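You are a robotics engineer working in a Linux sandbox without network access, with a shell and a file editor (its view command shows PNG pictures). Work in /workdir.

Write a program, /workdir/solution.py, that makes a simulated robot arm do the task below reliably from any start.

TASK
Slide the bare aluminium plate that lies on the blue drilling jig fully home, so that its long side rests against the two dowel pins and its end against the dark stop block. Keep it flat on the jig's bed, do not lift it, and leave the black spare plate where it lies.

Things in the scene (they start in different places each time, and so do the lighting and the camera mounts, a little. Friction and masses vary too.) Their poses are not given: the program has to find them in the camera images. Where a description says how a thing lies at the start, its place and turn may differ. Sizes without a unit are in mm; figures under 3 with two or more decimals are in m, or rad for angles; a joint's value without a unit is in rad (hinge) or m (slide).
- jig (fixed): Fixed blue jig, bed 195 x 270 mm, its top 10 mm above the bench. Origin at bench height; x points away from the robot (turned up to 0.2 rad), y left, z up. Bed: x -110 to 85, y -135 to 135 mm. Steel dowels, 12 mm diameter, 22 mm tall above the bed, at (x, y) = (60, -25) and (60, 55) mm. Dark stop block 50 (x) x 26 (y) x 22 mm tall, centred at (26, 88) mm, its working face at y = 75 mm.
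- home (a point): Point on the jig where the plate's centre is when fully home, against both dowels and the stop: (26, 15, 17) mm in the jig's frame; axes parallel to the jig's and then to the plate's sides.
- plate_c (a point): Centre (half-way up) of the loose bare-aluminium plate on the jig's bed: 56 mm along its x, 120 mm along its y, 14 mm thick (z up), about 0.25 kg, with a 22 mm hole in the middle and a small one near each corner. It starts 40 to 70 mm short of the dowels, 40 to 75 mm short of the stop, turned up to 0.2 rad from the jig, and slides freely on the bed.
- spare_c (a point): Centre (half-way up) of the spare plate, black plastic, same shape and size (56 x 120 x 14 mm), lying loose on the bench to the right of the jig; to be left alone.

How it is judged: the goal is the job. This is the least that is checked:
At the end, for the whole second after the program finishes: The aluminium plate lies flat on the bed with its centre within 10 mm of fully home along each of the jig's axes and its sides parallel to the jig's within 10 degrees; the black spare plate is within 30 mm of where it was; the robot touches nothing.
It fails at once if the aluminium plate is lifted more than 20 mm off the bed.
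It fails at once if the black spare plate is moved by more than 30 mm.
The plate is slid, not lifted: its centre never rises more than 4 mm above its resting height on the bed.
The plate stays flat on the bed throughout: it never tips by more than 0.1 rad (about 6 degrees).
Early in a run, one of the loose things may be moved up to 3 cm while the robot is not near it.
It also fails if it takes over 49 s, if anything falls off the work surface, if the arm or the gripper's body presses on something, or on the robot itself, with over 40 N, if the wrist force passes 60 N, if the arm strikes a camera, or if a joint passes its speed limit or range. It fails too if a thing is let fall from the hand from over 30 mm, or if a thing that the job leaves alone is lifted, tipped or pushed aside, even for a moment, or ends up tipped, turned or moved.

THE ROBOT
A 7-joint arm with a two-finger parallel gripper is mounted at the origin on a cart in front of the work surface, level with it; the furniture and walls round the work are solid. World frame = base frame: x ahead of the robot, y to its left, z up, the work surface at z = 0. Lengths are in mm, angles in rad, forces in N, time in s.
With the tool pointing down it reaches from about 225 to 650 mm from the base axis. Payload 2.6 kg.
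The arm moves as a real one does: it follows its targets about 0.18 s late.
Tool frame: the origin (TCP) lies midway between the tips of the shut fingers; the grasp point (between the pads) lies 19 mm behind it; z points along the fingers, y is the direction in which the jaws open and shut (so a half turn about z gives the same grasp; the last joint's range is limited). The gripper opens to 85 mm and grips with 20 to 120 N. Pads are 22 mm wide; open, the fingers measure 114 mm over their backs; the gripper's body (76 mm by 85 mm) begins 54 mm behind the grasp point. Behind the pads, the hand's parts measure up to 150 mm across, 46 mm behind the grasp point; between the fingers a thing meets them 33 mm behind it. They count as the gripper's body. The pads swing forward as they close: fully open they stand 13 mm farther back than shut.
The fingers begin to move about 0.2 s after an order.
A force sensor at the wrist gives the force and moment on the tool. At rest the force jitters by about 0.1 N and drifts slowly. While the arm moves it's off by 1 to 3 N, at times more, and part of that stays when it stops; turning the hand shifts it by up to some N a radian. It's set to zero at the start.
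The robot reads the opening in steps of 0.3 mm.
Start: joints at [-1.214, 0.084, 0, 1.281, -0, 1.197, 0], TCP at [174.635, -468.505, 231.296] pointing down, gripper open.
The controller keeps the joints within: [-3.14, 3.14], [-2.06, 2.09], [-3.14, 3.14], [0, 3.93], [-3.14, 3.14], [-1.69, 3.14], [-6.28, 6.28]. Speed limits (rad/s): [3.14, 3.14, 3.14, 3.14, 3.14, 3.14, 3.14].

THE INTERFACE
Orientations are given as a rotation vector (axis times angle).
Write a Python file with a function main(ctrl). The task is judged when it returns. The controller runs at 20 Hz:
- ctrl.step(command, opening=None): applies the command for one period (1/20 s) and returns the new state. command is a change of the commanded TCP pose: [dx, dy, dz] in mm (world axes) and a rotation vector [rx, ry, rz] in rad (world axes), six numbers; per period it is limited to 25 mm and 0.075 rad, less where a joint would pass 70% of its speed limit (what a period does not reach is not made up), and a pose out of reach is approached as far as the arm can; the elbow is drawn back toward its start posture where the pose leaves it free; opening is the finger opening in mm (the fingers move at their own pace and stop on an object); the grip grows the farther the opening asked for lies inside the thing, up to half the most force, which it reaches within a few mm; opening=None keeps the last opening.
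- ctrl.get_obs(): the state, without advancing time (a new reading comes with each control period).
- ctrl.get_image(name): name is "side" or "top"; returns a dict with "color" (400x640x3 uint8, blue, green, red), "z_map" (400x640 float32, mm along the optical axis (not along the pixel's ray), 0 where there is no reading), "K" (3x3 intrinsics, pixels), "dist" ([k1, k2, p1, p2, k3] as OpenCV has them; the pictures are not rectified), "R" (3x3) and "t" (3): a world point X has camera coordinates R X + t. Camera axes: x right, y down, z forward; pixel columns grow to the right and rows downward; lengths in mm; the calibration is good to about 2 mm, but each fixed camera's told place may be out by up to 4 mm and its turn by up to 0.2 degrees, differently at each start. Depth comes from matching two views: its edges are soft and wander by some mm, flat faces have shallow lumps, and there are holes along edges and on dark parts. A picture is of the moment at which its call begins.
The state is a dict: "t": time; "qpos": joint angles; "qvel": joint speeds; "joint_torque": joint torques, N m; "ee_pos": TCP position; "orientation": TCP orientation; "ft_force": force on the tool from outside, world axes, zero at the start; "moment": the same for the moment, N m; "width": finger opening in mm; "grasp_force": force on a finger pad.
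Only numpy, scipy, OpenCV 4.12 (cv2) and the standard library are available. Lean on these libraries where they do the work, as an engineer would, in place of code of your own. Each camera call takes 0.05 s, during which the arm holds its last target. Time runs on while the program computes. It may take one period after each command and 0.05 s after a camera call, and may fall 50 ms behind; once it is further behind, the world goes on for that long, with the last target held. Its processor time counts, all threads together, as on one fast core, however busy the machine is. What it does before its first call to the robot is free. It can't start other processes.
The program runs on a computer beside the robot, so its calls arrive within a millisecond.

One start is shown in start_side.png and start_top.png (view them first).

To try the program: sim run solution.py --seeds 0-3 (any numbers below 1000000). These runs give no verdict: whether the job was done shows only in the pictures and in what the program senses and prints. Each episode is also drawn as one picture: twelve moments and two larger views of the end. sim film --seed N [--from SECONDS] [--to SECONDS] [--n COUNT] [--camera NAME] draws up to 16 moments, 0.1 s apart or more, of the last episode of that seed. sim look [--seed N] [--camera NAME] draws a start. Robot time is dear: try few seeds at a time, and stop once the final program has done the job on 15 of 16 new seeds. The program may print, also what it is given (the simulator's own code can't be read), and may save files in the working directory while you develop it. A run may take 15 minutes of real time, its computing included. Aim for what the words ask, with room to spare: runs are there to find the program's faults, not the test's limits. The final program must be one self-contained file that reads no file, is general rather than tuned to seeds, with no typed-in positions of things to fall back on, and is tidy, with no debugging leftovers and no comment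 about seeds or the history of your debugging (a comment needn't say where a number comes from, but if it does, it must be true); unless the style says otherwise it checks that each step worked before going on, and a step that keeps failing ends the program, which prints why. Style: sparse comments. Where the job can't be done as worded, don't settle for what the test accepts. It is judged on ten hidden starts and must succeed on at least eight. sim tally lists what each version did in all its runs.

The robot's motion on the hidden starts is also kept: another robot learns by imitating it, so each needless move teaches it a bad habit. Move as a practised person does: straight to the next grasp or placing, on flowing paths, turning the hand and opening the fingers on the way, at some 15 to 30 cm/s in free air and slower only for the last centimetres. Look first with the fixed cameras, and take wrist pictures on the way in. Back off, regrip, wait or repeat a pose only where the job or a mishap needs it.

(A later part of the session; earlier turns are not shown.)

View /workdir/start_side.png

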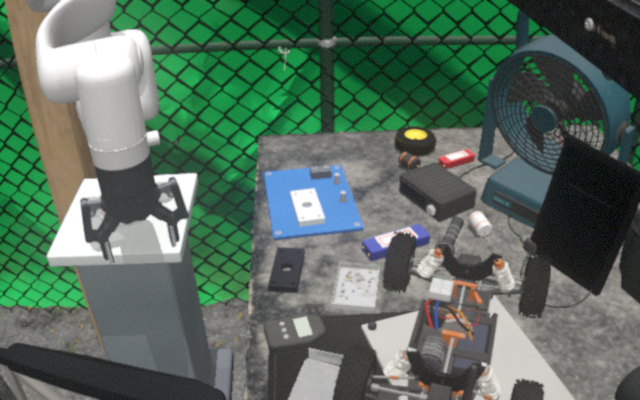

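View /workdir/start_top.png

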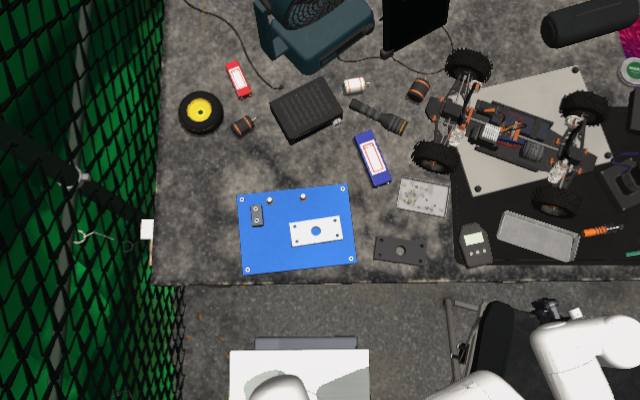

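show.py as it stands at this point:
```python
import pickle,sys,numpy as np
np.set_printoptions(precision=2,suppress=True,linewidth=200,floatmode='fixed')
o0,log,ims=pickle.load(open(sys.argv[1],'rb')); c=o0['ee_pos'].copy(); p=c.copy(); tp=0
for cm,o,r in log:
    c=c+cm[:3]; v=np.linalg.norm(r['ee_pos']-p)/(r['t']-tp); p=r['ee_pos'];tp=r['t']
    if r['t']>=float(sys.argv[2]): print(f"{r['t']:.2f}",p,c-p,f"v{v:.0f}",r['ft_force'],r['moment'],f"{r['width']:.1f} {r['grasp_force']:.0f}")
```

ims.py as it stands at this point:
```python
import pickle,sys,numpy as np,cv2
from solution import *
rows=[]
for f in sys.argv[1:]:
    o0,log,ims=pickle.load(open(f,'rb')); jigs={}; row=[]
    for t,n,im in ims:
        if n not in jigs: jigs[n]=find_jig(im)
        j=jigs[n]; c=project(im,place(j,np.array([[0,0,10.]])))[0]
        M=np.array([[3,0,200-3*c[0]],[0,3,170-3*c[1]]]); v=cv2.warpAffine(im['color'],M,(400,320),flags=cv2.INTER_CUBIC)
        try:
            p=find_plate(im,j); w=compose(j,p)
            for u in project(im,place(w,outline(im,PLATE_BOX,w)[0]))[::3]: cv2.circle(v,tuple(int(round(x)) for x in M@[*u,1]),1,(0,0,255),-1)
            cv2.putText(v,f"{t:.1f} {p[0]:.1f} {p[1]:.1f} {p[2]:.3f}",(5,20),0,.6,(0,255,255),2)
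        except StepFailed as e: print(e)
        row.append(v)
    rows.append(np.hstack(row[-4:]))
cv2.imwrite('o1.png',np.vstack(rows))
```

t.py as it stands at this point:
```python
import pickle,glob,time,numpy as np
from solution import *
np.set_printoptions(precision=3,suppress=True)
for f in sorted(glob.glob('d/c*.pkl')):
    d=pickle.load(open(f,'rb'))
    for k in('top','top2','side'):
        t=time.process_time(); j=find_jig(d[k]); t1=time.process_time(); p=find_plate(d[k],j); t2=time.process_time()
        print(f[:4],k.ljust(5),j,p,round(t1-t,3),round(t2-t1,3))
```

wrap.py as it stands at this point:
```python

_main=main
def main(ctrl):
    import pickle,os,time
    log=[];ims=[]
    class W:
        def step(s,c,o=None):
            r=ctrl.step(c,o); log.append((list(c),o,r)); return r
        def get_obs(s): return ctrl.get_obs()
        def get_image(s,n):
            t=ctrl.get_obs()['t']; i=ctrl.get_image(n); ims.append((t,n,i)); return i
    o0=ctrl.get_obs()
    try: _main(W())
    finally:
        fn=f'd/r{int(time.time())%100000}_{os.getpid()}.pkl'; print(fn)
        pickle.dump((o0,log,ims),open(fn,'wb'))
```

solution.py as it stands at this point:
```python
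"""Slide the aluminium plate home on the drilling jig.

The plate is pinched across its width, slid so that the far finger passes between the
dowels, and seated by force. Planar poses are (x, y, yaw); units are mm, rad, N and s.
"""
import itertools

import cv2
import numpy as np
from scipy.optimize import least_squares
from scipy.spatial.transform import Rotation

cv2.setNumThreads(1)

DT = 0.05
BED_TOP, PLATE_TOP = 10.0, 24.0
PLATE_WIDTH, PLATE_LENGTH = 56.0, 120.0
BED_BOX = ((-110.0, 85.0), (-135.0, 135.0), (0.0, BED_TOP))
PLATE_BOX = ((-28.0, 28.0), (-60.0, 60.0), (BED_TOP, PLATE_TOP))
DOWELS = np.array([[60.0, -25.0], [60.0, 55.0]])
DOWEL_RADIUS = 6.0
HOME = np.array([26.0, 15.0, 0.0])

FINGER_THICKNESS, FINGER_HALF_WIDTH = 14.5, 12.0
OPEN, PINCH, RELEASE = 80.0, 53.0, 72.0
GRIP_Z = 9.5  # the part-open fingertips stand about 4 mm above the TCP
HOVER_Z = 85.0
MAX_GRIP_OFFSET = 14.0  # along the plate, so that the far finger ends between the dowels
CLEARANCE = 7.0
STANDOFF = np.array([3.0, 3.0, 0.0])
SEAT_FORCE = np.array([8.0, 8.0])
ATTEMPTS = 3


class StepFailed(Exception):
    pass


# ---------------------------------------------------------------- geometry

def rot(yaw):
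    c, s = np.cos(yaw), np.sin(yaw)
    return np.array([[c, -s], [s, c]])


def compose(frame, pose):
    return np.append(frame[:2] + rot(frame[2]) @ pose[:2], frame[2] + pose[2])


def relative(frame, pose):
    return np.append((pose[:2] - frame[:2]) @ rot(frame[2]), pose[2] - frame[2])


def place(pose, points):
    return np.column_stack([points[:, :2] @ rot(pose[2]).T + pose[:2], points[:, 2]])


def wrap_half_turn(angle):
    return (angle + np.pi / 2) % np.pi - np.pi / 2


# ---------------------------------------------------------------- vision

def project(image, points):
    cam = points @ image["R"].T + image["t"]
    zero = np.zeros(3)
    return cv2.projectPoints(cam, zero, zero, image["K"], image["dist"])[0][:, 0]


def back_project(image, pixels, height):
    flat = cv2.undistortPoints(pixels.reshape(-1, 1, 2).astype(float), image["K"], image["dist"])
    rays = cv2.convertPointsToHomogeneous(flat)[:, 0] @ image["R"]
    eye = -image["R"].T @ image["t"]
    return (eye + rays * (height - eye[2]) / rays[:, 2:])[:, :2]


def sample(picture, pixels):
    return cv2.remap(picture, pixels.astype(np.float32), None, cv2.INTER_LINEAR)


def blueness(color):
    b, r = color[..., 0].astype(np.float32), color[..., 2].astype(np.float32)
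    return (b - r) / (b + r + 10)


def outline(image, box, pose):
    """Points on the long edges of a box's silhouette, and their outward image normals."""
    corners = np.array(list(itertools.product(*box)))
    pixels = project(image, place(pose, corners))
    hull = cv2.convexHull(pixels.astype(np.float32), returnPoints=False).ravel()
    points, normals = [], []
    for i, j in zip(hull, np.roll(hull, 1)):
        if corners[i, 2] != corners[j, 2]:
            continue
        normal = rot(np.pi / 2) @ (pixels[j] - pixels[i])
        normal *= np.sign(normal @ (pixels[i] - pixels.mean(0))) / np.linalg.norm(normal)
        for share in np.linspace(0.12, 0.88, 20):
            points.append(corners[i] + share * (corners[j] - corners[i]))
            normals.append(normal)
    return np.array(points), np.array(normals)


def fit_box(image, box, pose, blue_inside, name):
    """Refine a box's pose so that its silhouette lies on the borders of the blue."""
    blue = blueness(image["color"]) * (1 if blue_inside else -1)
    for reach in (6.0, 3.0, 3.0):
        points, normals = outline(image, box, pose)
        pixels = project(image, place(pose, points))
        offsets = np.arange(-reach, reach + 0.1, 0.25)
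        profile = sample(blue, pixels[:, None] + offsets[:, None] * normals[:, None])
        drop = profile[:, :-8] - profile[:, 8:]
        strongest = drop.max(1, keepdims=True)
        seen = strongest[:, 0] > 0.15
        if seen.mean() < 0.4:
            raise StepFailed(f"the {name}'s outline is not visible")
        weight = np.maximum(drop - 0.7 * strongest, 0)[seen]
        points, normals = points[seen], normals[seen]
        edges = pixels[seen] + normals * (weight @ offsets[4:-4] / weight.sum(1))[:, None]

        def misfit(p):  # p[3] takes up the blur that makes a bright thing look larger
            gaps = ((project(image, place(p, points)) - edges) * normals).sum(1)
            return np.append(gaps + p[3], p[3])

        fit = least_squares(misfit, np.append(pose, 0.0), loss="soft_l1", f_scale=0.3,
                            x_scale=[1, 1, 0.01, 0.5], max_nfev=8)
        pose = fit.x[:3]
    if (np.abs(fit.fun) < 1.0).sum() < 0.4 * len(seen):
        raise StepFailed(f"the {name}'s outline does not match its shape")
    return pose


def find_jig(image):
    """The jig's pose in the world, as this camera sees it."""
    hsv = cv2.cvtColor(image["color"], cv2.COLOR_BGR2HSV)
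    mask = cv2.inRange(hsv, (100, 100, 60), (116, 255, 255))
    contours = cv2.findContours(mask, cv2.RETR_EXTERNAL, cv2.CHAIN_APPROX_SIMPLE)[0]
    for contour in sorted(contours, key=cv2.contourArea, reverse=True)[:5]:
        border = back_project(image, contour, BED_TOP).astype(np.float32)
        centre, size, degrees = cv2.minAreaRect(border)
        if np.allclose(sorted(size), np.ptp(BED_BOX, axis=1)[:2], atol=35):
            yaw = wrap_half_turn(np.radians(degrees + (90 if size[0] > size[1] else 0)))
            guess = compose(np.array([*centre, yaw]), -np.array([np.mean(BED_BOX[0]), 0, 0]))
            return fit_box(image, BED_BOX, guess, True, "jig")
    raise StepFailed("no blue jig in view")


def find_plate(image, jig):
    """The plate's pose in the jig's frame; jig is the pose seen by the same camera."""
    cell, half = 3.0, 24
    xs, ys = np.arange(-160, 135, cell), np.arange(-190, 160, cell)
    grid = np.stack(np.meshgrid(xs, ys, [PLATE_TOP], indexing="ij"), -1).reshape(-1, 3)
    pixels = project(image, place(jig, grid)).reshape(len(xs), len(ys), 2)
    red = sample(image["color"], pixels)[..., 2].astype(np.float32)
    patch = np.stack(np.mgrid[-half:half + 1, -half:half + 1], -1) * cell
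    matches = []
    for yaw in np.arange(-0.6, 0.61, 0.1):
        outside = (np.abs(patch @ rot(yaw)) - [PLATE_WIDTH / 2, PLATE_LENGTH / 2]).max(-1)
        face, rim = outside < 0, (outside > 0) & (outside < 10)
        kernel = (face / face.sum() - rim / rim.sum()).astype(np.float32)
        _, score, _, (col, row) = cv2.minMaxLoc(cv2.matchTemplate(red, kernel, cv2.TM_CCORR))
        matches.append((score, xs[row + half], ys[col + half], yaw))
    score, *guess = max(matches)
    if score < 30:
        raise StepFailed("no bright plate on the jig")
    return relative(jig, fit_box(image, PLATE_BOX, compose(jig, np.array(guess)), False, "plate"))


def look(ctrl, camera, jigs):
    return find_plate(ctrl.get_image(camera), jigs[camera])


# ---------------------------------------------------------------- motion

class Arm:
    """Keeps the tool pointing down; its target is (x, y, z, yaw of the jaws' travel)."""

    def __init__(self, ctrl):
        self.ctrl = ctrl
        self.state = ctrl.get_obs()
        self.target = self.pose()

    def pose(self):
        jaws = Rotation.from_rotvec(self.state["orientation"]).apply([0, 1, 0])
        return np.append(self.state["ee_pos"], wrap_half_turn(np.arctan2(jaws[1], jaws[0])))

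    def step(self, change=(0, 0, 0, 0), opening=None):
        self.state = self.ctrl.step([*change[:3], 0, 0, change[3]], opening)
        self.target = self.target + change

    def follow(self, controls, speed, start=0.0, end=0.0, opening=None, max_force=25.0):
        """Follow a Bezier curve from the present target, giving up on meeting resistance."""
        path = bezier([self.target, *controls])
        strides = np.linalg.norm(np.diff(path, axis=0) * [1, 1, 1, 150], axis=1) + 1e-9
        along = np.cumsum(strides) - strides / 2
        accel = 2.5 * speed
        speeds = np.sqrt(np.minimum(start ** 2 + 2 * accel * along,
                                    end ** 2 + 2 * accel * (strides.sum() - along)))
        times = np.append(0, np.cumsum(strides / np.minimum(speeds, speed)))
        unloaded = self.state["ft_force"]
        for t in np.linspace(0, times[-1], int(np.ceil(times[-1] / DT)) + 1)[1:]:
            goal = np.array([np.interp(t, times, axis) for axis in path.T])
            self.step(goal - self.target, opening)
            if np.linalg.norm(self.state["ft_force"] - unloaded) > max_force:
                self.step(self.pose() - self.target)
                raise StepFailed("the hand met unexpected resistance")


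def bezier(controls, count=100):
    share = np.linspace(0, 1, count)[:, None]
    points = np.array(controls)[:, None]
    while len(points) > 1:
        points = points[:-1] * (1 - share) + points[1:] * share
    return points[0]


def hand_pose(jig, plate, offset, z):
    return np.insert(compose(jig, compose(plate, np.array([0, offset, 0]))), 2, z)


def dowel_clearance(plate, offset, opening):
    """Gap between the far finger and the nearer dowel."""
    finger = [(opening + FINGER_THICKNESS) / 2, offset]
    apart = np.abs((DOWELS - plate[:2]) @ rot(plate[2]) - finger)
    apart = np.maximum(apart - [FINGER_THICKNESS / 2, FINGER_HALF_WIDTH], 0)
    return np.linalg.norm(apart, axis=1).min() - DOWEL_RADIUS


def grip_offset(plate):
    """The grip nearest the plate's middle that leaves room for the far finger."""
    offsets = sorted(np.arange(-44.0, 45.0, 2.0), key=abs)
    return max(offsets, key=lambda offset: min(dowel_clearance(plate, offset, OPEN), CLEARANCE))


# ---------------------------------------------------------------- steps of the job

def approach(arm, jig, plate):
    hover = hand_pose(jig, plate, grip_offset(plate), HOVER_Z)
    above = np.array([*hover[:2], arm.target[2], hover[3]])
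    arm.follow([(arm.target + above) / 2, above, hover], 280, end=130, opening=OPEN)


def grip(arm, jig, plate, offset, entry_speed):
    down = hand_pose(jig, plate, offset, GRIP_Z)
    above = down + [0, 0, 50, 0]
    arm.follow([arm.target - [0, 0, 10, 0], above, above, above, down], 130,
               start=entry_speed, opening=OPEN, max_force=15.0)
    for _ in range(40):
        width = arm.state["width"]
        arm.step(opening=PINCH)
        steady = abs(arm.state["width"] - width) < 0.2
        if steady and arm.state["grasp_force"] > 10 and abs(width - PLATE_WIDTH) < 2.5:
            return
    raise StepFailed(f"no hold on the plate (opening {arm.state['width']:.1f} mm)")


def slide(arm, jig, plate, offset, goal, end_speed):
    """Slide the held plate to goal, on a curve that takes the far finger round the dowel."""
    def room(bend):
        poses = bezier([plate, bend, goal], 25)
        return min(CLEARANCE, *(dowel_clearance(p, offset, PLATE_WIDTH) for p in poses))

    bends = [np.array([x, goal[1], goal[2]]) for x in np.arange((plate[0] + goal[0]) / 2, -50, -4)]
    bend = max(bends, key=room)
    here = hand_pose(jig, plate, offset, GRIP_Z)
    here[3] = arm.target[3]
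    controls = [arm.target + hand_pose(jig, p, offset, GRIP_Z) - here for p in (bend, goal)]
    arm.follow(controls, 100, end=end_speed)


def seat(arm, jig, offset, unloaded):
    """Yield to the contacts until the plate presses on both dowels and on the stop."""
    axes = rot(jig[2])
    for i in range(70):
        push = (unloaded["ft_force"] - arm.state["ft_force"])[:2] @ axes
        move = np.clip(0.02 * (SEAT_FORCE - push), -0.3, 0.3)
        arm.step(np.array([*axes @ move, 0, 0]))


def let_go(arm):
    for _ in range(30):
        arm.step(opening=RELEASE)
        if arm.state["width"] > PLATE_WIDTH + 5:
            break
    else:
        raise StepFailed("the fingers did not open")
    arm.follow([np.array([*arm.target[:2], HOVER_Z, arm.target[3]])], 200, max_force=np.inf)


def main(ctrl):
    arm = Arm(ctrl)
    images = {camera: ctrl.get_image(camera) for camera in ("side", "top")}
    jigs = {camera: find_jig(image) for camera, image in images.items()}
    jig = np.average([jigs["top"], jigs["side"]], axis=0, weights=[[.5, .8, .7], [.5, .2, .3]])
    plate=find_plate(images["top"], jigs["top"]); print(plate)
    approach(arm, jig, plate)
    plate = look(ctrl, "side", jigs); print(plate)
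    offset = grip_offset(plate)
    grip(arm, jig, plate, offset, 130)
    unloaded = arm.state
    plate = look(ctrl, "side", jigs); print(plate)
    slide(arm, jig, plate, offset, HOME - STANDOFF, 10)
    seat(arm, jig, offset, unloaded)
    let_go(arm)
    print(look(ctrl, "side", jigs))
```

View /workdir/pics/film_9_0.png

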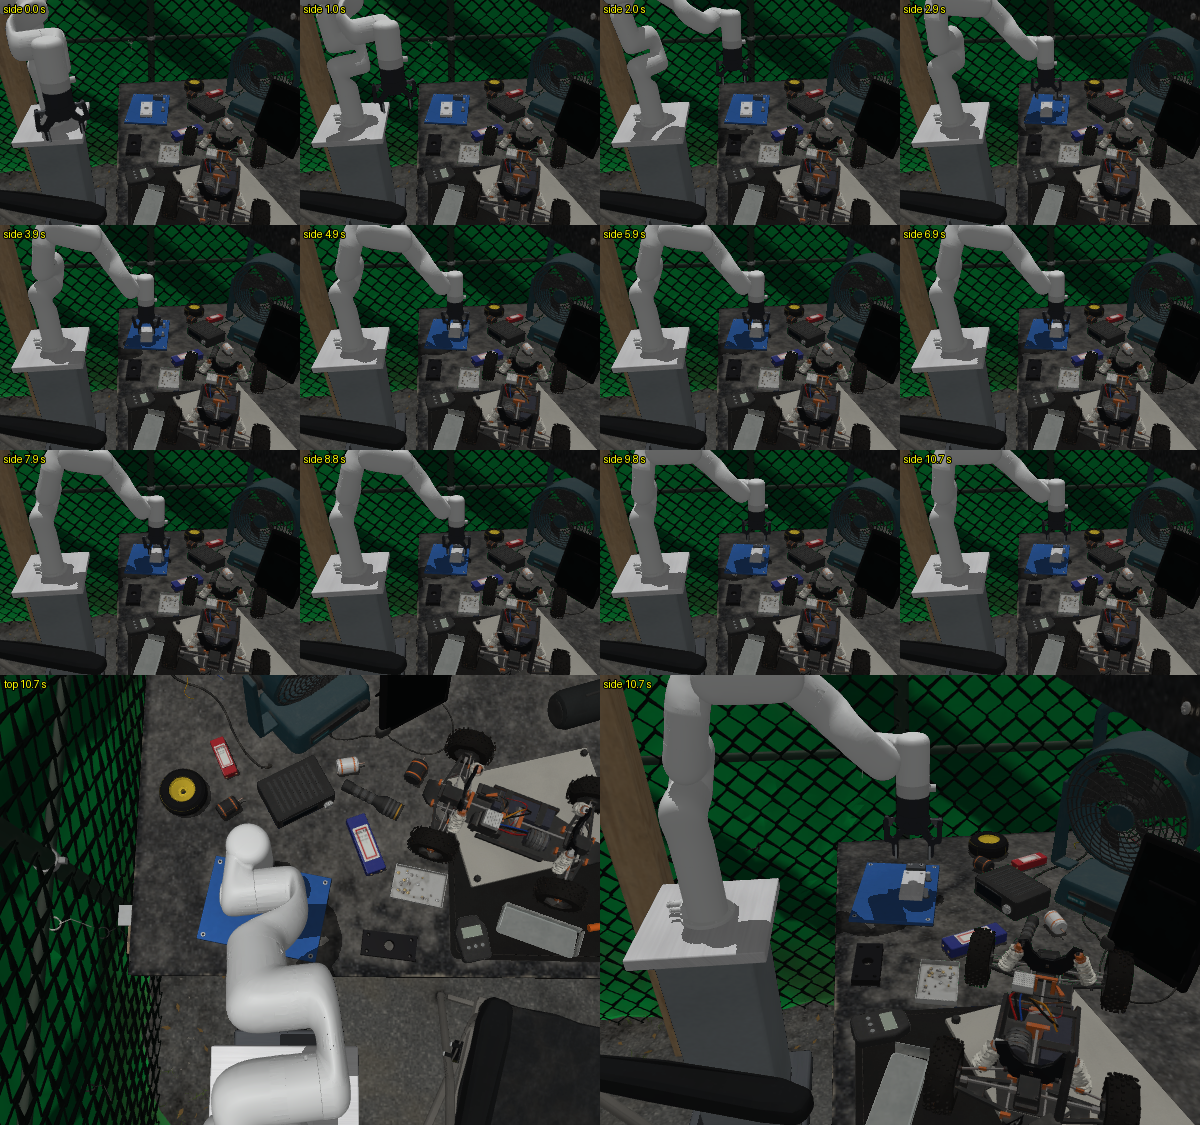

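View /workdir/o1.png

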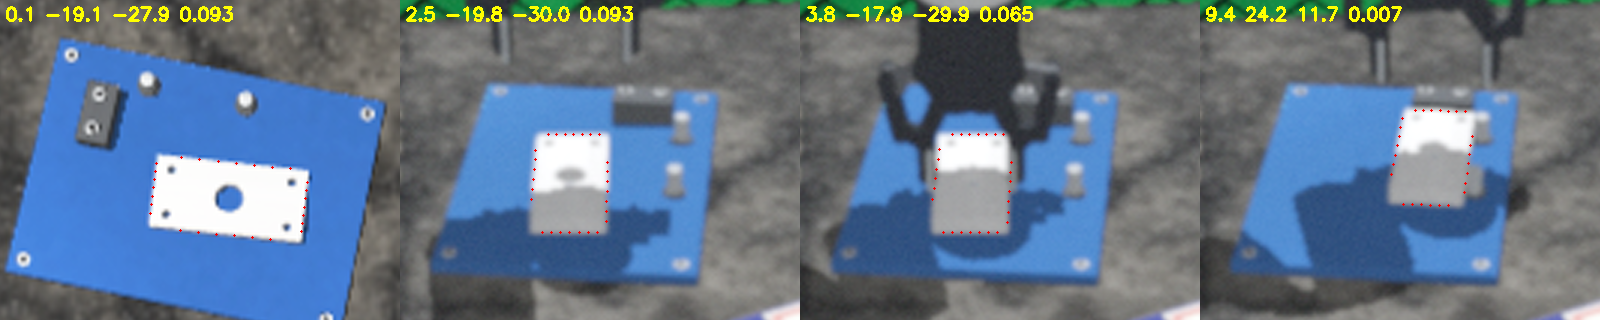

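```bash
cd /workdir; python3 - <<'E'
s=open('solution.py').read()
s=s.replace('''STANDOFF = np.array([3.0, 3.0, 0.0])
SEAT_FORCE = np.array([8.0, 8.0])
''','''STANDOFF = np.array([2.0, 4.0, 0.0])
BED_PRESS, DOWEL_PRESS, DOWEL_HOLD, STOP_PRESS = 1.5, 10.0, 5.0, 15.0
HOME_TOLERANCE = np.array([4.0, 5.0, 0.04])  # what the side camera can vouch for
''')
s=s.replace('loss="soft_l1", f_scale=0.3','loss="cauchy", f_scale=reach / 8')
a=s.index('class Arm:'); b=s.index('    def follow(')
s=s[:a]+'''class Arm:
    """Keeps the tool pointing down; its target is (x, y, z, yaw of the jaws' travel)."""

    def __init__(self, ctrl):
        self.ctrl = ctrl
        self.state = self.unloaded = ctrl.get_obs()
        self.target = self.pose()
        self.holding = False
        self.rise = 0.0

    def pose(self):
        jaws = Rotation.from_rotvec(self.state["orientation"]).apply([0, 1, 0])
        return np.append(self.state["ee_pos"], wrap_half_turn(np.arctan2(jaws[1], jaws[0])))

    def load(self, kind="ft_force"):
        return self.state[kind] - self.unloaded[kind]

    def step(self, change=(0, 0, 0, 0), opening=None):
        """While holding, the height yields a little to keep the plate lightly on the bed."""
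        rise = 0.0
        if self.holding:
            rise = np.clip(self.rise + 0.012 * (self.load()[2] - BED_PRESS), -1.0, 1.5)
        dx, dy, dz, turn = change
        self.state = self.ctrl.step([dx, dy, dz + rise - self.rise, 0, 0, turn], opening)
        self.target = self.target + change
        self.rise = rise

'''+s[b:]
s=s.replace('''        unloaded = self.state["ft_force"]
''','')
s=s.replace('''np.linalg.norm(self.state["ft_force"] - unloaded)''','np.linalg.norm(self.load())')
s=s[:s.index('def grip(arm')]+'''def grip(arm, jig, plate, offset, entry_speed):
    down = hand_pose(jig, plate, offset, GRIP_Z)
    above = down + [0, 0, 50, 0]
    arm.unloaded = arm.state
    arm.follow([arm.target - [0, 0, 10, 0], above, above, above, down], 130,
               start=entry_speed, opening=OPEN, max_force=15.0)
    for _ in range(30):
        width = arm.state["width"]
        arm.step(opening=PINCH)
        if arm.state["width"] > PLATE_WIDTH + 15:
            arm.unloaded = arm.state
        steady = abs(arm.state["width"] - width) < 0.2
        if steady and arm.state["grasp_force"] > 10 and abs(width - PLATE_WIDTH) < 3:
            arm.holding = True
            return
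    raise StepFailed(f"no hold on the plate (opening {arm.state['width']:.1f} mm)")


def route(plate, offset, goal):
    """Control points of the straightest slide that takes the far finger round the dowel."""
    xs = np.arange((plate[0] + goal[0]) / 2, -60, -5)
    routes = [[np.array([x, *goal[1:]]), goal] for x in xs]
    routes += [[np.array([x, *plate[1:]]), np.array([x, *goal[1:]]), goal] for x in xs]

    def room(controls):
        poses = bezier([plate, *controls], 20)
        return min(dowel_clearance(pose, offset, PLATE_WIDTH) for pose in poses)

    return next((r for r in routes if room(r) >= CLEARANCE), None) or max(routes, key=room)


def slide(arm, jig, plate, offset, controls, end_speed):
    shift = arm.target - hand_pose(jig, plate, offset, GRIP_Z)
    arm.follow([hand_pose(jig, p, offset, GRIP_Z) + shift for p in controls], 100, end=end_speed)


def seat(arm, jig, offset):
    """Press the plate square against both dowels, then run it along them to the stop."""
    axes, start = rot(jig[2]), arm.target[:2]
    lever = np.array([PLATE_WIDTH / 2, -offset]) / 1000  # hand to between the dowels, in m
    on_dowels, settled = False, 0
    for _ in range(120):
        push = -arm.load()[:2] @ axes
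        if on_dowels:
            move = np.array([0.012, 0.045]) * ([DOWEL_HOLD, STOP_PRESS] - push)
            turn = 0.0
            stopped = np.abs(arm.state["ee_pos"] - before).max() < 0.06
            reached = stopped and push[1] > 0.8 * STOP_PRESS and push[0] > 0.5 * DOWEL_HOLD
        else:
            twist = arm.load("moment")[2] + lever[0] * push[1] - lever[1] * push[0]
            move = np.array([0.022 * (DOWEL_PRESS - push[0]), 0.0])
            turn = 0.006 * twist
            reached = push[0] > 0.7 * DOWEL_PRESS and abs(twist) < 0.02 * push[0]
        settled = settled + 1 if reached else 0
        if settled == 2:
            if on_dowels:
                return
            on_dowels, settled = True, 0
        if (np.abs((arm.pose()[:2] - start) @ axes) > STANDOFF[:2] + 8).any():
            break
        before = arm.state["ee_pos"]
        arm.step(np.array([*axes @ move, 0, turn]))
    raise StepFailed("the plate did not come to rest on the " + ("stop" if on_dowels else "dowels"))


def let_go(arm):
    """Ease off while the fingers open, then rise clear."""
    arm.step(0.6 * (arm.pose() - arm.target) * [1, 1, 0, 0], RELEASE)
    for _ in range(30):
        if arm.state["width"] > PLATE_WIDTH + 2:
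            arm.holding = False
            arm.follow([np.array([*arm.target[:2], HOVER_Z, arm.target[3]])], 200, max_force=40.0)
            return
        arm.step()
    raise StepFailed("the fingers did not open")


def move_plate(arm, jig, look, plate, entry_speed):
    """One grip: take the plate home or, if the dowels crowd it, back to where there is room."""
    offset = grip_offset(plate)
    grip(arm, jig, plate, offset, entry_speed)
    plate = np.array([look()[0], *plate[1:]])  # closing has centred the plate in the jaws
    if abs(offset) > MAX_GRIP_OFFSET:
        slide(arm, jig, plate, offset, [plate - [30, 0, 0]], 0)
        return False
    slide(arm, jig, plate, offset, route(plate, offset, HOME - STANDOFF), 8)
    seat(arm, jig, offset)
    return True


def slide_home(ctrl):
    arm = Arm(ctrl)
    jig_side = retry(lambda: find_jig(ctrl.get_image("side")))
    jig_top = retry(lambda: find_jig(ctrl.get_image("top")))
    jig = jig_top + (jig_side - jig_top) * [0.5, 0.2, 0.3]  # the side view is foreshortened in y

    def look():
        return retry(lambda: find_plate(ctrl.get_image("side"), jig_side))

    approach(arm, jig, look())
    plate, entry_speed = look(), 130  # the plate may have been moved meanwhile
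    for _ in range(ATTEMPTS):
        try:
            seated = move_plate(arm, jig, look, plate, entry_speed)
        except StepFailed as reason:
            seated = False
            print(f"Attempt failed: {reason}.")
        let_go(arm)
        plate, entry_speed = look(), 0
        if seated and (np.abs(plate - HOME) < HOME_TOLERANCE).all():
            return
    raise StepFailed(f"the plate is not seated; it is seen {np.round(plate - HOME, 2)} from home")


def main(ctrl):
    try:
        slide_home(ctrl)
        print("The plate is home.")
    except StepFailed as reason:
        print(f"Stopped: {reason}.")
'''
s=s.replace('''def look(ctrl, camera, jigs):
    return find_plate(ctrl.get_image(camera), jigs[camera])
''','''def retry(measure):
    for _ in range(ATTEMPTS - 1):
        try:
            return measure()
        except StepFailed:
            pass
    return measure()
''')
open('solution.py','w').write(s)
E
cat > wrap.py <<'E'

_main=main
def main(ctrl):
    import pickle,os,time
    np.set_printoptions(precision=3,suppress=True)
    log=[];ims=[]
    class W:
        def step(s,c,o=None):
            r=ctrl.step(c,o); log.append((list(c),o,r)); return r
        def get_obs(s): return ctrl.get_obs()
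        def get_image(s,n):
            t=ctrl.get_obs()['t']; i=ctrl.get_image(n); ims.append((t,n,i)); return i
    o0=ctrl.get_obs()
    g=globals(); fp=find_plate; st=seat
    def fp2(i,j):
        p=fp(i,j); print('look',round(ims[-1][0],2),p); return p
    def st2(arm,jig,off):
        a=arm.target.copy(); t=arm.state['t']; st(arm,jig,off); d=arm.pose()-a
        print('seat',round(arm.state['t']-t,2),'off',off,'moved',d[:2]@rot(jig[2]),round(d[3],4),'F',-arm.load()[:2]@rot(jig[2]),round(arm.load()[2],1),'rise',round(arm.rise,2),'Mz',round(arm.load('moment')[2],2))
    g['find_plate']=fp2; g['seat']=st2
    try:
        _main(W())
        if AWAY:
            for k in range(14): ctrl.step([-8,-20,6,0,0,0])
            for k in range(4): ctrl.step([0]*6)
            i=W().get_image('top'); print('TOP',fp(i,find_jig(i))-HOME)
    finally:
        fn=f'd/r{int(time.time())%100000}_{os.getpid()}.pkl'; print(fn)
        pickle.dump((o0,log,ims),open(fn,'wb'))
AWAY=True
E
cat solution.py wrap.py > dev.py; sim run dev.py --seeds 0-2; python3 show.py $(ls -t d/r*|head -1) 3.5 | tail -75
```

```text
seed 0: ran (11.35 s)
  peaks (forces smoothed over 0.04 s; joint_speed as a share of its limit): {'wrist_N': 16.47, 'joint_speed': 0.3}
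  printed:
    look 0.1 [-19.839 -29.145   0.089]
    look 2.6 [-19.484 -30.136   0.092]
    look 3.85 [-14.648 -29.815  -0.001]
    seat 3.2 off 0.0 moved [5.615 2.279] -0.0034 F [ 7.332 12.562] 6.9 rise 1.5 Mz 0.48
    look 9.05 [25.387 12.313  0.004]
    The plate is home.
    TOP [ 0.435 -0.042 -0.002]
    d/r18290_1095.pkl
seed 1: ran (10.75 s)
  peaks (forces smoothed over 0.04 s; joint_speed as a share of its limit): {'wrist_N': 13.45, 'joint_speed': 0.29}
  printed:
    look 0.1 [-33.866 -45.828  -0.043]
    look 2.55 [-34.393 -46.818  -0.03 ]
    look 3.8 [-34.388 -46.874  -0.005]
    seat 2.3 off 0.0 moved [1.354 2.61 ] -0.0059 F [ 4.689 12.798] 1.2 rise 1.32 Mz 0.49
    Stopped: the plate's outline does not match its shape.
    TOP [ 0.325 -0.362 -0.009]
    d/r18291_1096.pkl
seed 2: ran (11.0 s)
  peaks (forces smoothed over 0.04 s; joint_speed as a share of its limit): {'wrist_N': 18.43, 'joint_speed': 0.35}
  printed:
    look 0.1 [-27.26  -35.125  -0.18 ]
    look 3.1 [-27.254 -35.184  -0.181]
    look 4.35 [-25.212 -35.971  -0.191]
    seat 2.2 off 0.0 moved [2.04  1.025] -0.0054 F [10.35  12.165] 8.7 rise 1.5 Mz 0.22
    look 8.7 [25.78  10.701 -0.005]
    The plate is home.
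    TOP [ 0.557 -2.416 -0.006]
    d/r18292_1099.pkl
seed 0 drawn, picture: /workdir/pics/film_12_0.png
seed 1 drawn, picture: /workdir/pics/film_12_1.png
seed 2 drawn, picture: /workdir/pics/film_12_2.png
3 run
5.00 [510.39 168.39   9.93] [11.09 11.10 -0.08] v85 [-3.06 -2.94  1.14] [-0.35  0.33 -0.02] 54.4 64
5.05 [513.53 171.48   9.94] [11.71 10.68 -0.10] v88 [-3.27 -2.56  2.22] [-0.33  0.34 -0.01] 54.4 64
5.10 [516.84 174.50   9.95] [12.38 10.07 -0.10] v90 [-2.21 -3.09  1.78] [-0.33  0.36 -0.01] 54.4 64
5.15 [520.34 177.40   9.96] [13.09  9.26 -0.11] v91 [-3.40 -2.97  2.40] [-0.32  0.37 -0.02] 54.4 64
5.20 [524.02 180.14   9.97] [13.43  8.03 -0.11] v92 [-2.88 -2.29  1.89] [-0.30  0.38 -0.02] 54.4 64
5.25 [527.87 182.64   9.99] [13.23  6.45 -0.12] v92 [-2.60 -1.66  2.69] [-0.26  0.38 -0.03] 54.4 64
5.30 [531.76 184.81  10.00] [12.50  4.73 -0.12] v89 [-3.24 -1.46  1.98] [-0.22  0.39 -0.00] 54.4 64
5.35 [535.51 186.54  10.01] [11.34  3.11 -0.12] v83 [-3.15 -1.29  2.35] [-0.18  0.42 -0.03] 54.4 64
5.40 [539.00 187.81  10.02] [ 9.83  1.75 -0.12] v74 [-3.49 -0.53  2.69] [-0.14  0.45 -0.00] 54.4 64
5.45 [542.10 188.65  10.02] [ 8.09  0.77 -0.11] v64 [-3.41 -1.21  2.64] [-0.10  0.48  0.00] 54.4 64
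5.50 [544.72 189.15  10.03] [ 6.24  0.15 -0.11] v53 [-3.97 -0.86  2.65] [-0.07  0.47 -0.01] 54.4 64
5.55 [546.81 189.41  10.03] [ 4.29 -0.13 -0.10] v42 [-3.63 -0.58  2.78] [-0.03  0.46  0.00] 54.4 64
5.60 [548.38 189.52  10.11] [ 2.88 -0.27 -0.17] v31 [-3.75 -0.17  3.34] [-0.02  0.52 -0.02] 54.4 64
5.65 [549.38 189.57  10.12] [ 2.02 -0.34 -0.15] v20 [-3.73 -0.39  2.94] [-0.02  0.51 -0.00] 54.4 64
5.70 [550.01 189.60  10.12] [ 1.54 -0.39 -0.13] v13 [-3.53 -0.55  3.14] [-0.02  0.50 -0.01] 54.4 64
5.75 [550.42 189.61  10.12] [ 1.28 -0.43 -0.11] v8 [-3.52 -0.70  2.92] [ 0.00  0.49 -0.01] 54.4 64
5.80 [550.70 189.61  10.12] [ 1.15 -0.45 -0.10] v6 [-3.46 -0.49  2.77] [-0.00  0.46  0.00] 54.4 64
5.85 [550.93 189.61  10.12] [ 1.07 -0.48 -0.09] v5 [-3.57 -0.57  2.66] [ 0.02  0.44 -0.01] 54.4 64
5.90 [551.13 189.62  10.13] [ 1.02 -0.51 -0.08] v4 [-3.41 -0.33  2.54] [0.03 0.43 0.00] 54.4 64
5.95 [551.28 189.61  10.14] [ 1.02 -0.53 -0.08] v3 [-3.47 -0.20  2.30] [0.03 0.41 0.01] 54.4 64
6.00 [551.44 189.60  10.14] [ 1.02 -0.54 -0.07] v3 [-3.25 -0.20  2.17] [ 0.05  0.41 -0.01] 54.4 64
6.05 [551.59 189.58  10.14] [ 1.02 -0.55 -0.06] v3 [-3.45 -0.05  2.29] [0.05 0.40 0.00] 54.4 64
6.10 [551.74 189.57  10.14] [ 1.02 -0.56 -0.05] v3 [-3.16 -0.01  2.06] [0.06 0.39 0.00] 54.4 64
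6.15 [551.89 189.56  10.14] [ 1.03 -0.58 -0.05] v3 [-3.12  0.12  2.00] [0.06 0.38 0.01] 54.4 64
6.20 [552.04 189.54  10.14] [ 1.03 -0.58 -0.04] v3 [-2.86  0.08  1.84] [ 0.07  0.37 -0.00] 54.4 64
6.25 [552.20 189.52  10.14] [ 1.05 -0.59 -0.04] v3 [-2.98 -0.18  1.88] [ 0.07  0.37 -0.00] 54.4 64
6.30 [552.35 189.50  10.14] [ 1.05 -0.60 -0.03] v3 [-2.77 -0.09  1.76] [0.08 0.35 0.00] 54.4 64
6.35 [552.51 189.48  10.14] [ 1.06 -0.61 -0.03] v3 [-2.95  0.19  1.87] [ 0.08  0.37 -0.01] 54.4 64
6.40 [552.66 189.46  10.14] [ 1.07 -0.62 -0.02] v3 [-3.07 -0.13  1.73] [0.07 0.37 0.01] 54.4 64
6.45 [552.79 189.44  10.13] [ 1.10 -0.62 -0.02] v3 [-4.19 -0.08  2.98] [0.08 0.57 0.00] 54.4 64
6.50 [552.81 189.45  10.14] [ 1.22 -0.65 -0.01] v0 [-4.99 -0.38  3.21] [ 0.03  0.66 -0.00] 54.4 64
6.55 [552.85 189.45  10.14] [ 1.30 -0.67  0.01] v1 [-5.48 -0.33  3.76] [ 0.03  0.75 -0.04] 54.4 64
6.60 [552.87 189.45  10.15] [ 1.38 -0.69  0.03] v0 [-6.34 -0.58  4.10] [ 0.01  0.83 -0.04] 54.4 64
6.65 [552.90 189.45  10.15] [ 1.45 -0.70  0.05] v1 [-6.76 -0.58  4.38] [ 0.00  0.90 -0.08] 54.4 64
6.70 [552.92 189.45  10.16] [ 1.51 -0.72  0.08] v0 [-7.10 -0.57  4.73] [-0.02  0.99 -0.07] 54.4 64
6.75 [552.94 189.45  10.17] [ 1.57 -0.73  0.11] v0 [-7.43 -0.54  4.89] [-0.02  1.04 -0.08] 54.4 64
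6.80 [552.95 189.45  10.17] [ 1.61 -0.74  0.15] v0 [-7.64 -0.57  4.89] [-0.01  1.08 -0.07] 54.4 64
6.85 [552.98 189.46  10.18] [ 1.66 -0.76  0.18] v0 [-7.83 -0.68  5.07] [-0.01  1.11 -0.08] 54.4 64
6.90 [552.99 189.46  10.18] [ 1.70 -0.77  0.22] v0 [-8.10 -0.58  5.04] [-0.01  1.12 -0.09] 54.4 64
6.95 [553.00 189.47  10.19] [ 1.76 -0.17  0.26] v0 [-8.20 -0.62  4.92] [-0.02  1.16 -0.05] 54.4 64
7.00 [553.02 189.49  10.19] [1.81 0.41 0.29] v1 [-8.44 -1.11  5.26] [-0.11  1.19 -0.05] 54.4 64
7.05 [553.03 189.52  10.19] [1.86 0.96 0.33] v1 [-9.08 -2.21  5.85] [-0.26  1.24 -0.03] 54.4 64
7.10 [553.04 189.56  10.19] [1.90 1.45 0.39] v1 [-9.94 -3.29  6.56] [-0.45  1.37  0.00] 54.4 64
7.15 [553.05 189.60  10.20] [1.92 1.89 0.44] v1 [-10.59  -4.38   7.40] [-0.63  1.47  0.03] 54.4 64
7.20 [553.07 189.64  10.20] [1.92 2.27 0.51] v1 [-11.28  -5.66   7.92] [-0.80  1.55  0.05] 54.4 64
7.25 [553.08 189.69  10.21] [1.90 2.60 0.58] v1 [-11.95  -6.50   8.11] [-0.96  1.62  0.08] 54.4 64
7.30 [553.09 189.73  10.22] [1.88 2.88 0.64] v1 [-12.13  -7.26   8.49] [-1.09  1.67  0.11] 54.4 64
7.35 [553.10 189.77  10.23] [1.85 3.13 0.72] v1 [-12.50  -7.87   8.51] [-1.18  1.70  0.13] 54.4 64
7.40 [553.11 189.80  10.24] [1.82 3.36 0.76] v1 [-12.54  -8.52   8.50] [-1.28  1.72  0.15] 54.4 64
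7.45 [553.11 189.83  10.25] [1.79 3.56 0.75] v1 [-12.50  -9.03   8.44] [-1.35  1.71  0.17] 54.4 64
7.50 [553.12 189.87  10.26] [1.75 3.74 0.74] v1 [-12.53  -9.48   8.51] [-1.43  1.72  0.19] 54.4 64
7.55 [553.14 189.90  10.27] [1.69 3.90 0.73] v1 [-12.48  -9.87   8.62] [-1.48  1.70  0.21] 54.4 64
7.60 [553.14 189.93  10.27] [1.65 4.04 0.73] v1 [-12.61 -10.20   8.74] [-1.57  1.72  0.22] 54.4 64
7.65 [553.14 189.96  10.27] [1.61 4.17 0.73] v1 [-12.68 -10.64   8.74] [-1.61  1.72  0.22] 54.4 64
7.70 [553.14 189.98  10.27] [1.57 4.29 0.73] v0 [-12.61 -10.71   8.74] [-1.65  1.72  0.23] 54.4 64
7.75 [553.13 190.00  10.27] [0.63 1.70 0.73] v0 [-12.60 -10.82   8.52] [-1.65  1.70  0.23] 54.4 64
7.80 [553.10 189.95  10.28] [0.66 1.75 0.72] v1 [-10.33  -8.59   6.23] [-1.28  1.38  0.19] 54.4 64
7.85 [553.05 189.90  10.27] [0.71 1.80 0.73] v1 [-7.65 -6.58  3.70] [-0.91  0.99  0.14] 54.4 64
7.90 [553.01 189.88  10.25] [0.76 1.82 0.75] v1 [-6.29 -5.49  2.46] [-0.76  0.76  0.10] 54.4 64
7.95 [553.21 190.43  10.22] [0.56 1.27 0.78] v12 [-0.36 -0.37 -0.02] [ 0.01 -0.02  0.00] 60.3 0
8.00 [553.66 191.17  10.65] [ 0.11  0.53 -0.03] v19 [-0.17 -0.28  0.37] [ 0.02 -0.01  0.00] 67.4 0
8.05 [553.82 191.54  10.89] [-0.05  0.16  1.97] v9 [-0.15 -0.21  0.27] [ 0.01 -0.00  0.02] 71.6 0
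8.10 [553.74 191.63  11.07] [0.03 0.07 5.27] v4 [-0.02 -0.38  0.17] [0.02 0.01 0.02] 71.9 0
8.15 [553.57 191.61  11.81] [0.20 0.09 9.25] v15 [-0.07 -0.56 -0.26] [0.01 0.00 0.01] 71.9 0
8.20 [553.39 191.55  13.54] [ 0.37  0.14 13.47] v35 [-0.13 -0.50 -0.38] [ 0.01 -0.02  0.01] 71.9 0
8.25 [553.28 191.52  16.46] [ 0.49  0.18 17.72] v58 [-0.20 -0.12 -0.62] [ 0.02  0.01 -0.00] 71.9 0
8.30 [553.23 191.49  20.63] [ 0.54  0.21 21.95] v83 [-0.39  0.01 -0.50] [0.00 0.00 0.01] 71.9 0
8.35 [553.23 191.49  26.06] [ 0.54  0.21 25.85] v109 [-0.19 -0.06 -0.54] [-0.00  0.00  0.01] 71.9 0
8.40 [553.27 191.49  32.71] [ 0.50  0.20 27.61] v133 [ 0.27 -0.26 -0.61] [0.00 0.00 0.00] 71.9 0
8.45 [553.40 191.53  40.35] [ 0.37  0.17 27.14] v153 [ 0.55 -1.27 -0.60] [ 0.01 -0.00  0.01] 71.9 0
8.50 [553.63 191.61  48.45] [ 0.13  0.09 24.99] v162 [ 0.10 -1.11 -0.24] [ 0.01 -0.01  0.01] 71.9 0
8.55 [553.89 191.70  56.35] [-0.12  0.00 21.80] v158 [ 0.49  0.06 -0.10] [ 0.00 -0.01  0.01] 71.9 0
8.60 [554.10 191.77  63.60] [-0.34 -0.07 18.04] v145 [ 0.37 -0.40 -0.34] [ 0.01 -0.01  0.01] 71.9 0
8.65 [554.24 191.82  69.87] [-0.48 -0.13 14.01] v126 [ 0.02 -0.59  0.36] [0.02 0.01 0.00] 71.9 0
8.70 [554.33 191.86  75.02] [-0.56 -0.16  9.98] v103 [ 0.12 -0.44  0.30] [ 0.01 -0.00  0.01] 71.9 0
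```

```bash
cd /workdir; sed -i 's/row\[-4:\]/row[-4:]/' ims.py; python3 ims.py $(ls d/r182*)
```

View /workdir/o1.png

```text
the plate's outline does not match its shape
the plate's outline does not match its shape
the plate's outline does not match its shape
```

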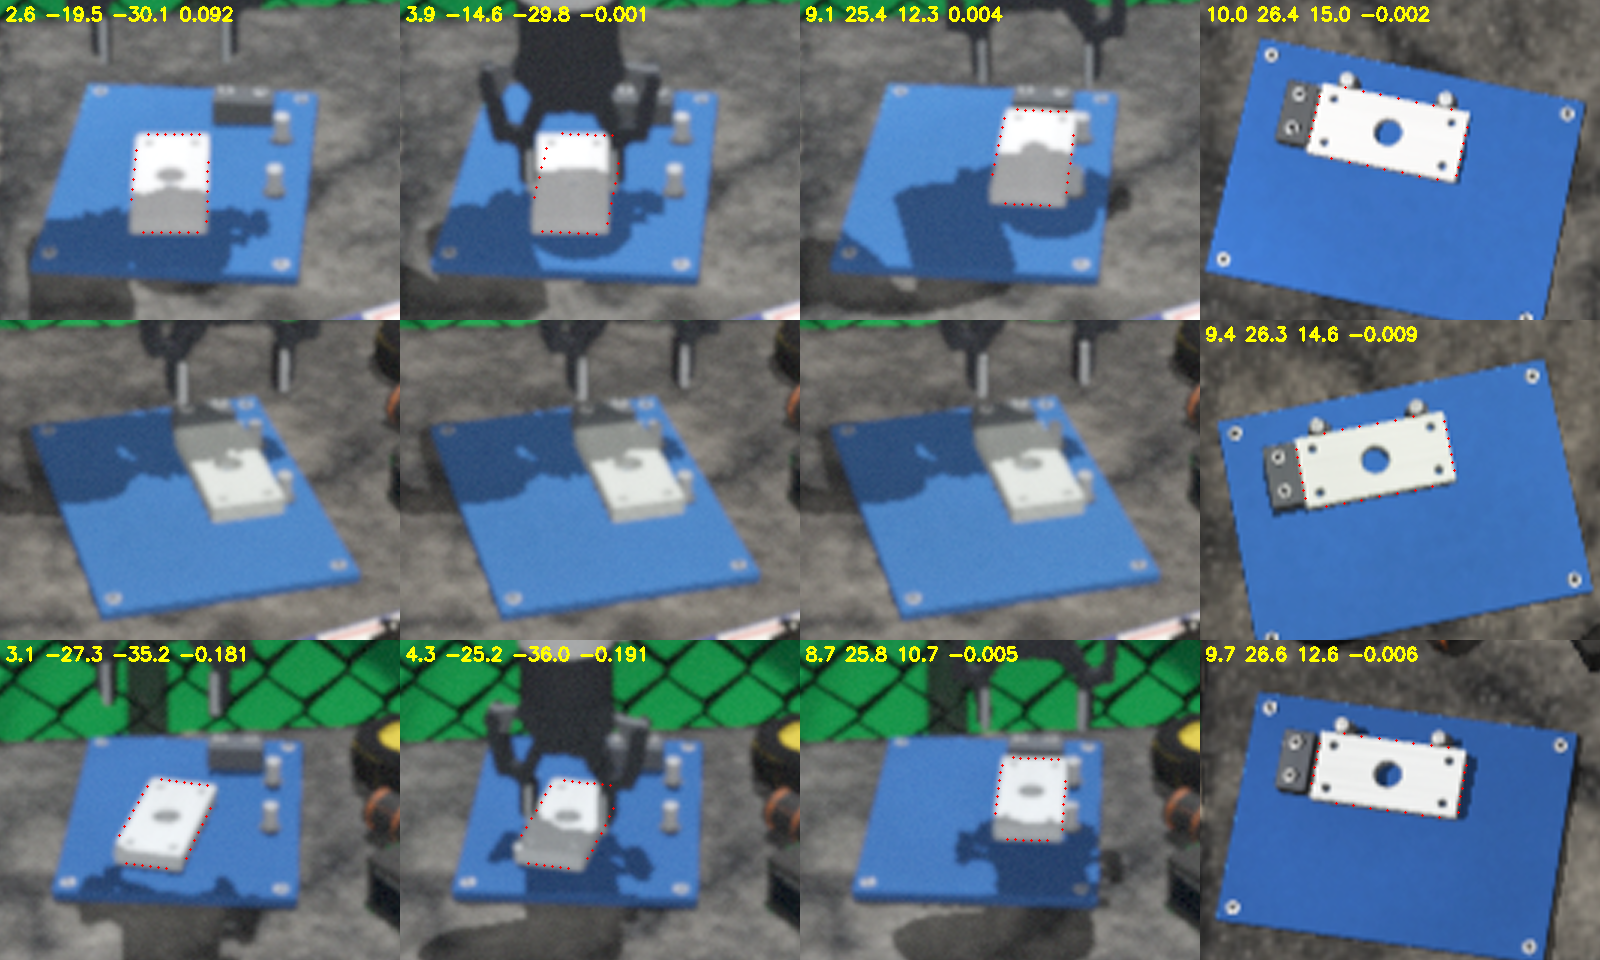

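```bash
cd /workdir; python3 - <<'E'
s=open('solution.py').read()
a=s.index('def find_plate'); b=s.index('def retry')
s=s[:a]+'''def search_plate(image, jig):
    """Rough pose, in the jig's frame, of the best plate-shaped pale patch on the bed."""
    cell, half, height = 3.0, 28, (BED_TOP + PLATE_TOP) / 2
    xs, ys = np.arange(-170, 130, cell), np.arange(-200, 140, cell)
    grid = np.stack(np.meshgrid(xs, ys, [height], indexing="ij"), -1).reshape(-1, 3)
    color = sample(image["color"], project(image, place(jig, grid)).reshape(len(xs), -1, 2))
    pale = np.clip((color[..., 2] - 0.5 * color[..., 0] - 20) / 30, 0, 1).astype(np.float32)
    pale *= np.outer((xs > BED_BOX[0][0]) & (xs < BED_BOX[0][1]), np.abs(ys) < BED_BOX[1][1])

    eye = camera_position(image)
    parallax = (eye[:2] - jig[:2]) @ rot(jig[2]) * (PLATE_TOP - height) / eye[2]
    patch = np.stack(np.mgrid[-half:half + 1, -half:half + 1], -1) * cell
    faces = np.array([patch - parallax, patch + parallax])
    matches = []
    for yaw in np.arange(-0.6, 0.61, 0.075):
        outside = (np.abs(faces @ rot(yaw)) - [PLATE_WIDTH / 2, PLATE_LENGTH / 2]).max(-1).min(0)
        body, rim = outside < 0, (outside > 0) & (outside < 10)
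        kernel = (body / body.sum() - rim / rim.sum()).astype(np.float32)
        _, score, _, (col, row) = cv2.minMaxLoc(cv2.matchTemplate(pale, kernel, cv2.TM_CCORR))
        matches.append((score, xs[row + half], ys[col + half], yaw))
    score, *pose = max(matches)
    if score < 0.4:
        raise StepFailed("no aluminium plate on the jig")
    return np.array(pose)


def find_plate(image, jig, gripped_at=None):
    """The plate's pose in the jig's frame; jig is the pose seen by the same camera.

    A plate that has just been gripped can only have shifted along the jaws' travel.
    """
    if gripped_at is None:
        guess, freedom = compose(jig, search_plate(image, jig)), PLANAR
    else:
        guess = compose(jig, gripped_at)
        freedom = np.array([[np.cos(guess[2]), np.sin(guess[2]), 0]])
    return relative(jig, fit_box(image, PLATE_BOX, guess, freedom, "plate", blue_inside=False))


'''+s[b:]
s=s.replace('''def back_project(''','''def camera_position(image):
    return -image["R"].T @ image["t"]


def back_project(''').replace('''    eye = -image["R"].T @ image["t"]
''','''    eye = camera_position(image)
''')
s=s.replace('def fit_box(image, box, pose, blue_inside, name):','def fit_box(image, box, pose, freedom, name, blue_inside):')
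s=s.replace('''"""Refine a box's pose so that its silhouette lies on the borders of the blue."""''','''"""Shift a box along the rows of freedom until its silhouette lies on the blue's borders."""''')
s=s.replace('fit_box(image, BED_BOX, guess, True, "jig")','fit_box(image, BED_BOX, guess, PLANAR, "jig", blue_inside=True)')
a=s.index('        def misfit'); b=s.index('    if (np.abs(fit.fun)')
s=s[:a]+'''        def misfit(p):  # p[0] takes up the blur that makes a bright thing look larger
            moved = project(image, place(pose + p[1:] @ freedom, points))
            return np.append(((moved - edges) * normals).sum(1) + p[0], 2 * p[0])

        fit = least_squares(misfit, np.zeros(1 + len(freedom)), loss="cauchy", f_scale=reach / 8,
                            max_nfev=8)
        pose = pose + fit.x[1:] @ freedom
'''+s[b:]
s=s.replace('''HOME = np.array([26.0, 15.0, 0.0])
''','''HOME = np.array([26.0, 15.0, 0.0])
PLANAR = np.diag([1.0, 1.0, 0.02])  # steps in x, y and yaw that move an outline about equally
''')
s=s.replace('''    plate = np.array([look()[0], *plate[1:]])  # closing has centred the plate in the jaws
''','''    plate = look(gripped_at=plate)
''')
s=s.replace('''    def look():
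        return retry(lambda: find_plate(ctrl.get_image("side"), jig_side))''','''    def look(gripped_at=None):
        return retry(lambda: find_plate(ctrl.get_image("side"), jig_side, gripped_at))''')
open('solution.py','w').write(s)
E
cat > t2.py <<'E'
import pickle,glob,time,numpy as np
from solution import *
np.set_printoptions(precision=3,suppress=True)
for f in sorted(glob.glob('d/r*.pkl')):
    o0,log,ims=pickle.load(open(f,'rb')); j=find_jig(ims[0][2]); p=None; print(f)
    for t,n,im in ims:
        w=[r['width'] for c,o,r in log if r['t']<=t+1e-6] or [85]
        t0=time.process_time()
        try:
            jj=j if n=='side' else find_jig(im)
            g=search_plate(im,jj); t0=time.process_time()
            q=find_plate(im,jj,p if w[-1]<60 else None); print(' ',n,round(t,2),g,q,round(time.process_time()-t0,3)); p=q
        except StepFailed as e: print(' ',n,t,e)
E
OMP_NUM_THREADS=1 python3 t2.py;OMP_NUM_THREADS=1 python3 t.py | grep -v top2
```

```text
d/r18117_1017.pkl
  side 0.0 [-20.    -26.      0.075] [-19.816 -29.131   0.09 ] 0.078
  top 0.05 [-20.    -26.      0.075] [-19.139 -27.852   0.093] 0.079
  side 2.55 [-20.    -29.      0.075] [-19.789 -30.055   0.09 ] 0.081
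  side 3.8 [-17. -29.  -0.] [-18.682 -29.955   0.09 ] 0.027
  side 9.4 [22. 10. -0.] [24.179 11.695  0.006] 0.079
d/r18290_1095.pkl
  side 0.0 [-20.    -26.      0.075] [-19.816 -29.131   0.09 ] 0.081
  top 0.05 [-20.    -26.      0.075] [-19.139 -27.852   0.093] 0.081
  side 0.1 [-20.    -26.      0.075] [-19.841 -29.142   0.089] 0.077
  side 2.6 [-20.    -29.      0.075] [-19.734 -30.098   0.091] 0.082
  side 3.85 [-14. -32.  -0.] [-18.672 -30.001   0.091] 0.028
  side 9.05 [25. 10. -0.] [25.447 11.489  0.005] 0.078
  top 10.0 [25. 16. -0.] [26.43  14.945 -0.002] 0.077
d/r18291_1096.pkl
  side 0.0 [-35. -44.  -0.] [-34.002 -45.81   -0.042] 0.077
  top 0.05 [-35.    -44.     -0.075] [-34.303 -44.778  -0.04 ] 0.073
  side 0.1 [-35. -44.  -0.] [-34.012 -45.77   -0.043] 0.075
  side 2.55 [-35. -47.  -0.] [-34.41  -46.831  -0.03 ] 0.077
  side 3.8 [-35. -47.  -0.] [-33.926 -46.846  -0.03 ] 0.028
  side 8.35 [28. 13. -0.] [27.248 14.178 -0.003] 0.075
  side 8.4 [28. 13. -0.] [27.193 14.117 -0.004] 0.077
  side 8.45 [28. 13. -0.] [27.197 13.963 -0.003] 0.073
  top 9.4 [25. 16. -0.] [26.321 14.618 -0.009] 0.07
d/r18292_1099.pkl
  side 0.0 [-26.    -32.     -0.225] [-27.242 -35.042  -0.181] 0.085
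  top 0.05 [-26.   -35.    -0.15] [-25.661 -34.377  -0.177] 0.079
  side 0.1 [-26.    -32.     -0.225] [-27.189 -35.035  -0.181] 0.079
  side 3.1 [-26.    -32.     -0.225] [-27.215 -35.066  -0.181] 0.084
  side 4.35 [-26.   -35.    -0.15] [-24.957 -35.48   -0.181] 0.026
  side 8.7 [25. 10. -0.] [26.021 11.203 -0.007] 0.08
  top 9.65 [25. 13. -0.] [26.553 12.57  -0.006] 0.076
d/c0 top   [491.761  42.369   0.181] [-34.306 -44.783  -0.04 ] 0.038 0.081
d/c0 side  [497.041  35.408   0.184] [-34.016 -45.746  -0.042] 0.036 0.079
d/c1 top   [466.995  45.722  -0.197] [-19.134 -27.85    0.093] 0.027 0.082
d/c1 side  [463.     48.797  -0.193] [-19.867 -29.145   0.089] 0.034 0.078
d/c2 top   [529.27  180.391  -0.164] [-25.664 -34.385  -0.177] 0.032 0.075
d/c2 side  [526.087 188.484  -0.16 ] [-27.476 -35.431  -0.178] 0.042 0.079
d/c3 top   [460.202  85.287   0.036] [-40.717 -44.526  -0.136] 0.031 0.081
d/c3 side  [461.929  84.775   0.037] [-40.937 -45.882  -0.146] 0.045 0.088
d/c4 top   [474.956  24.554  -0.048] [-14.077 -37.578  -0.067] 0.027 0.073
d/c4 side  [477.897  30.891  -0.048] [-14.618 -38.167  -0.074] 0.037 0.075
d/c5 top   [504.131  41.027  -0.088] [-41.701 -46.266  -0.18 ] 0.046 0.08
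d/c5 side  [503.251  48.999  -0.084] [-43.577 -47.764  -0.182] 0.036 0.086
d/c6 top   [445.479 112.383  -0.171] [-25.108 -46.452  -0.13 ] 0.033 0.071
d/c6 side  [447.579 112.983  -0.166] [-26.588 -47.267  -0.129] 0.03 0.078
d/c7 top   [512.382  61.137  -0.109] [-34.625 -29.282   0.129] 0.047 0.086
d/c7 side  [508.092  64.239  -0.109] [-34.766 -30.418   0.13 ] 0.037 0.086
```

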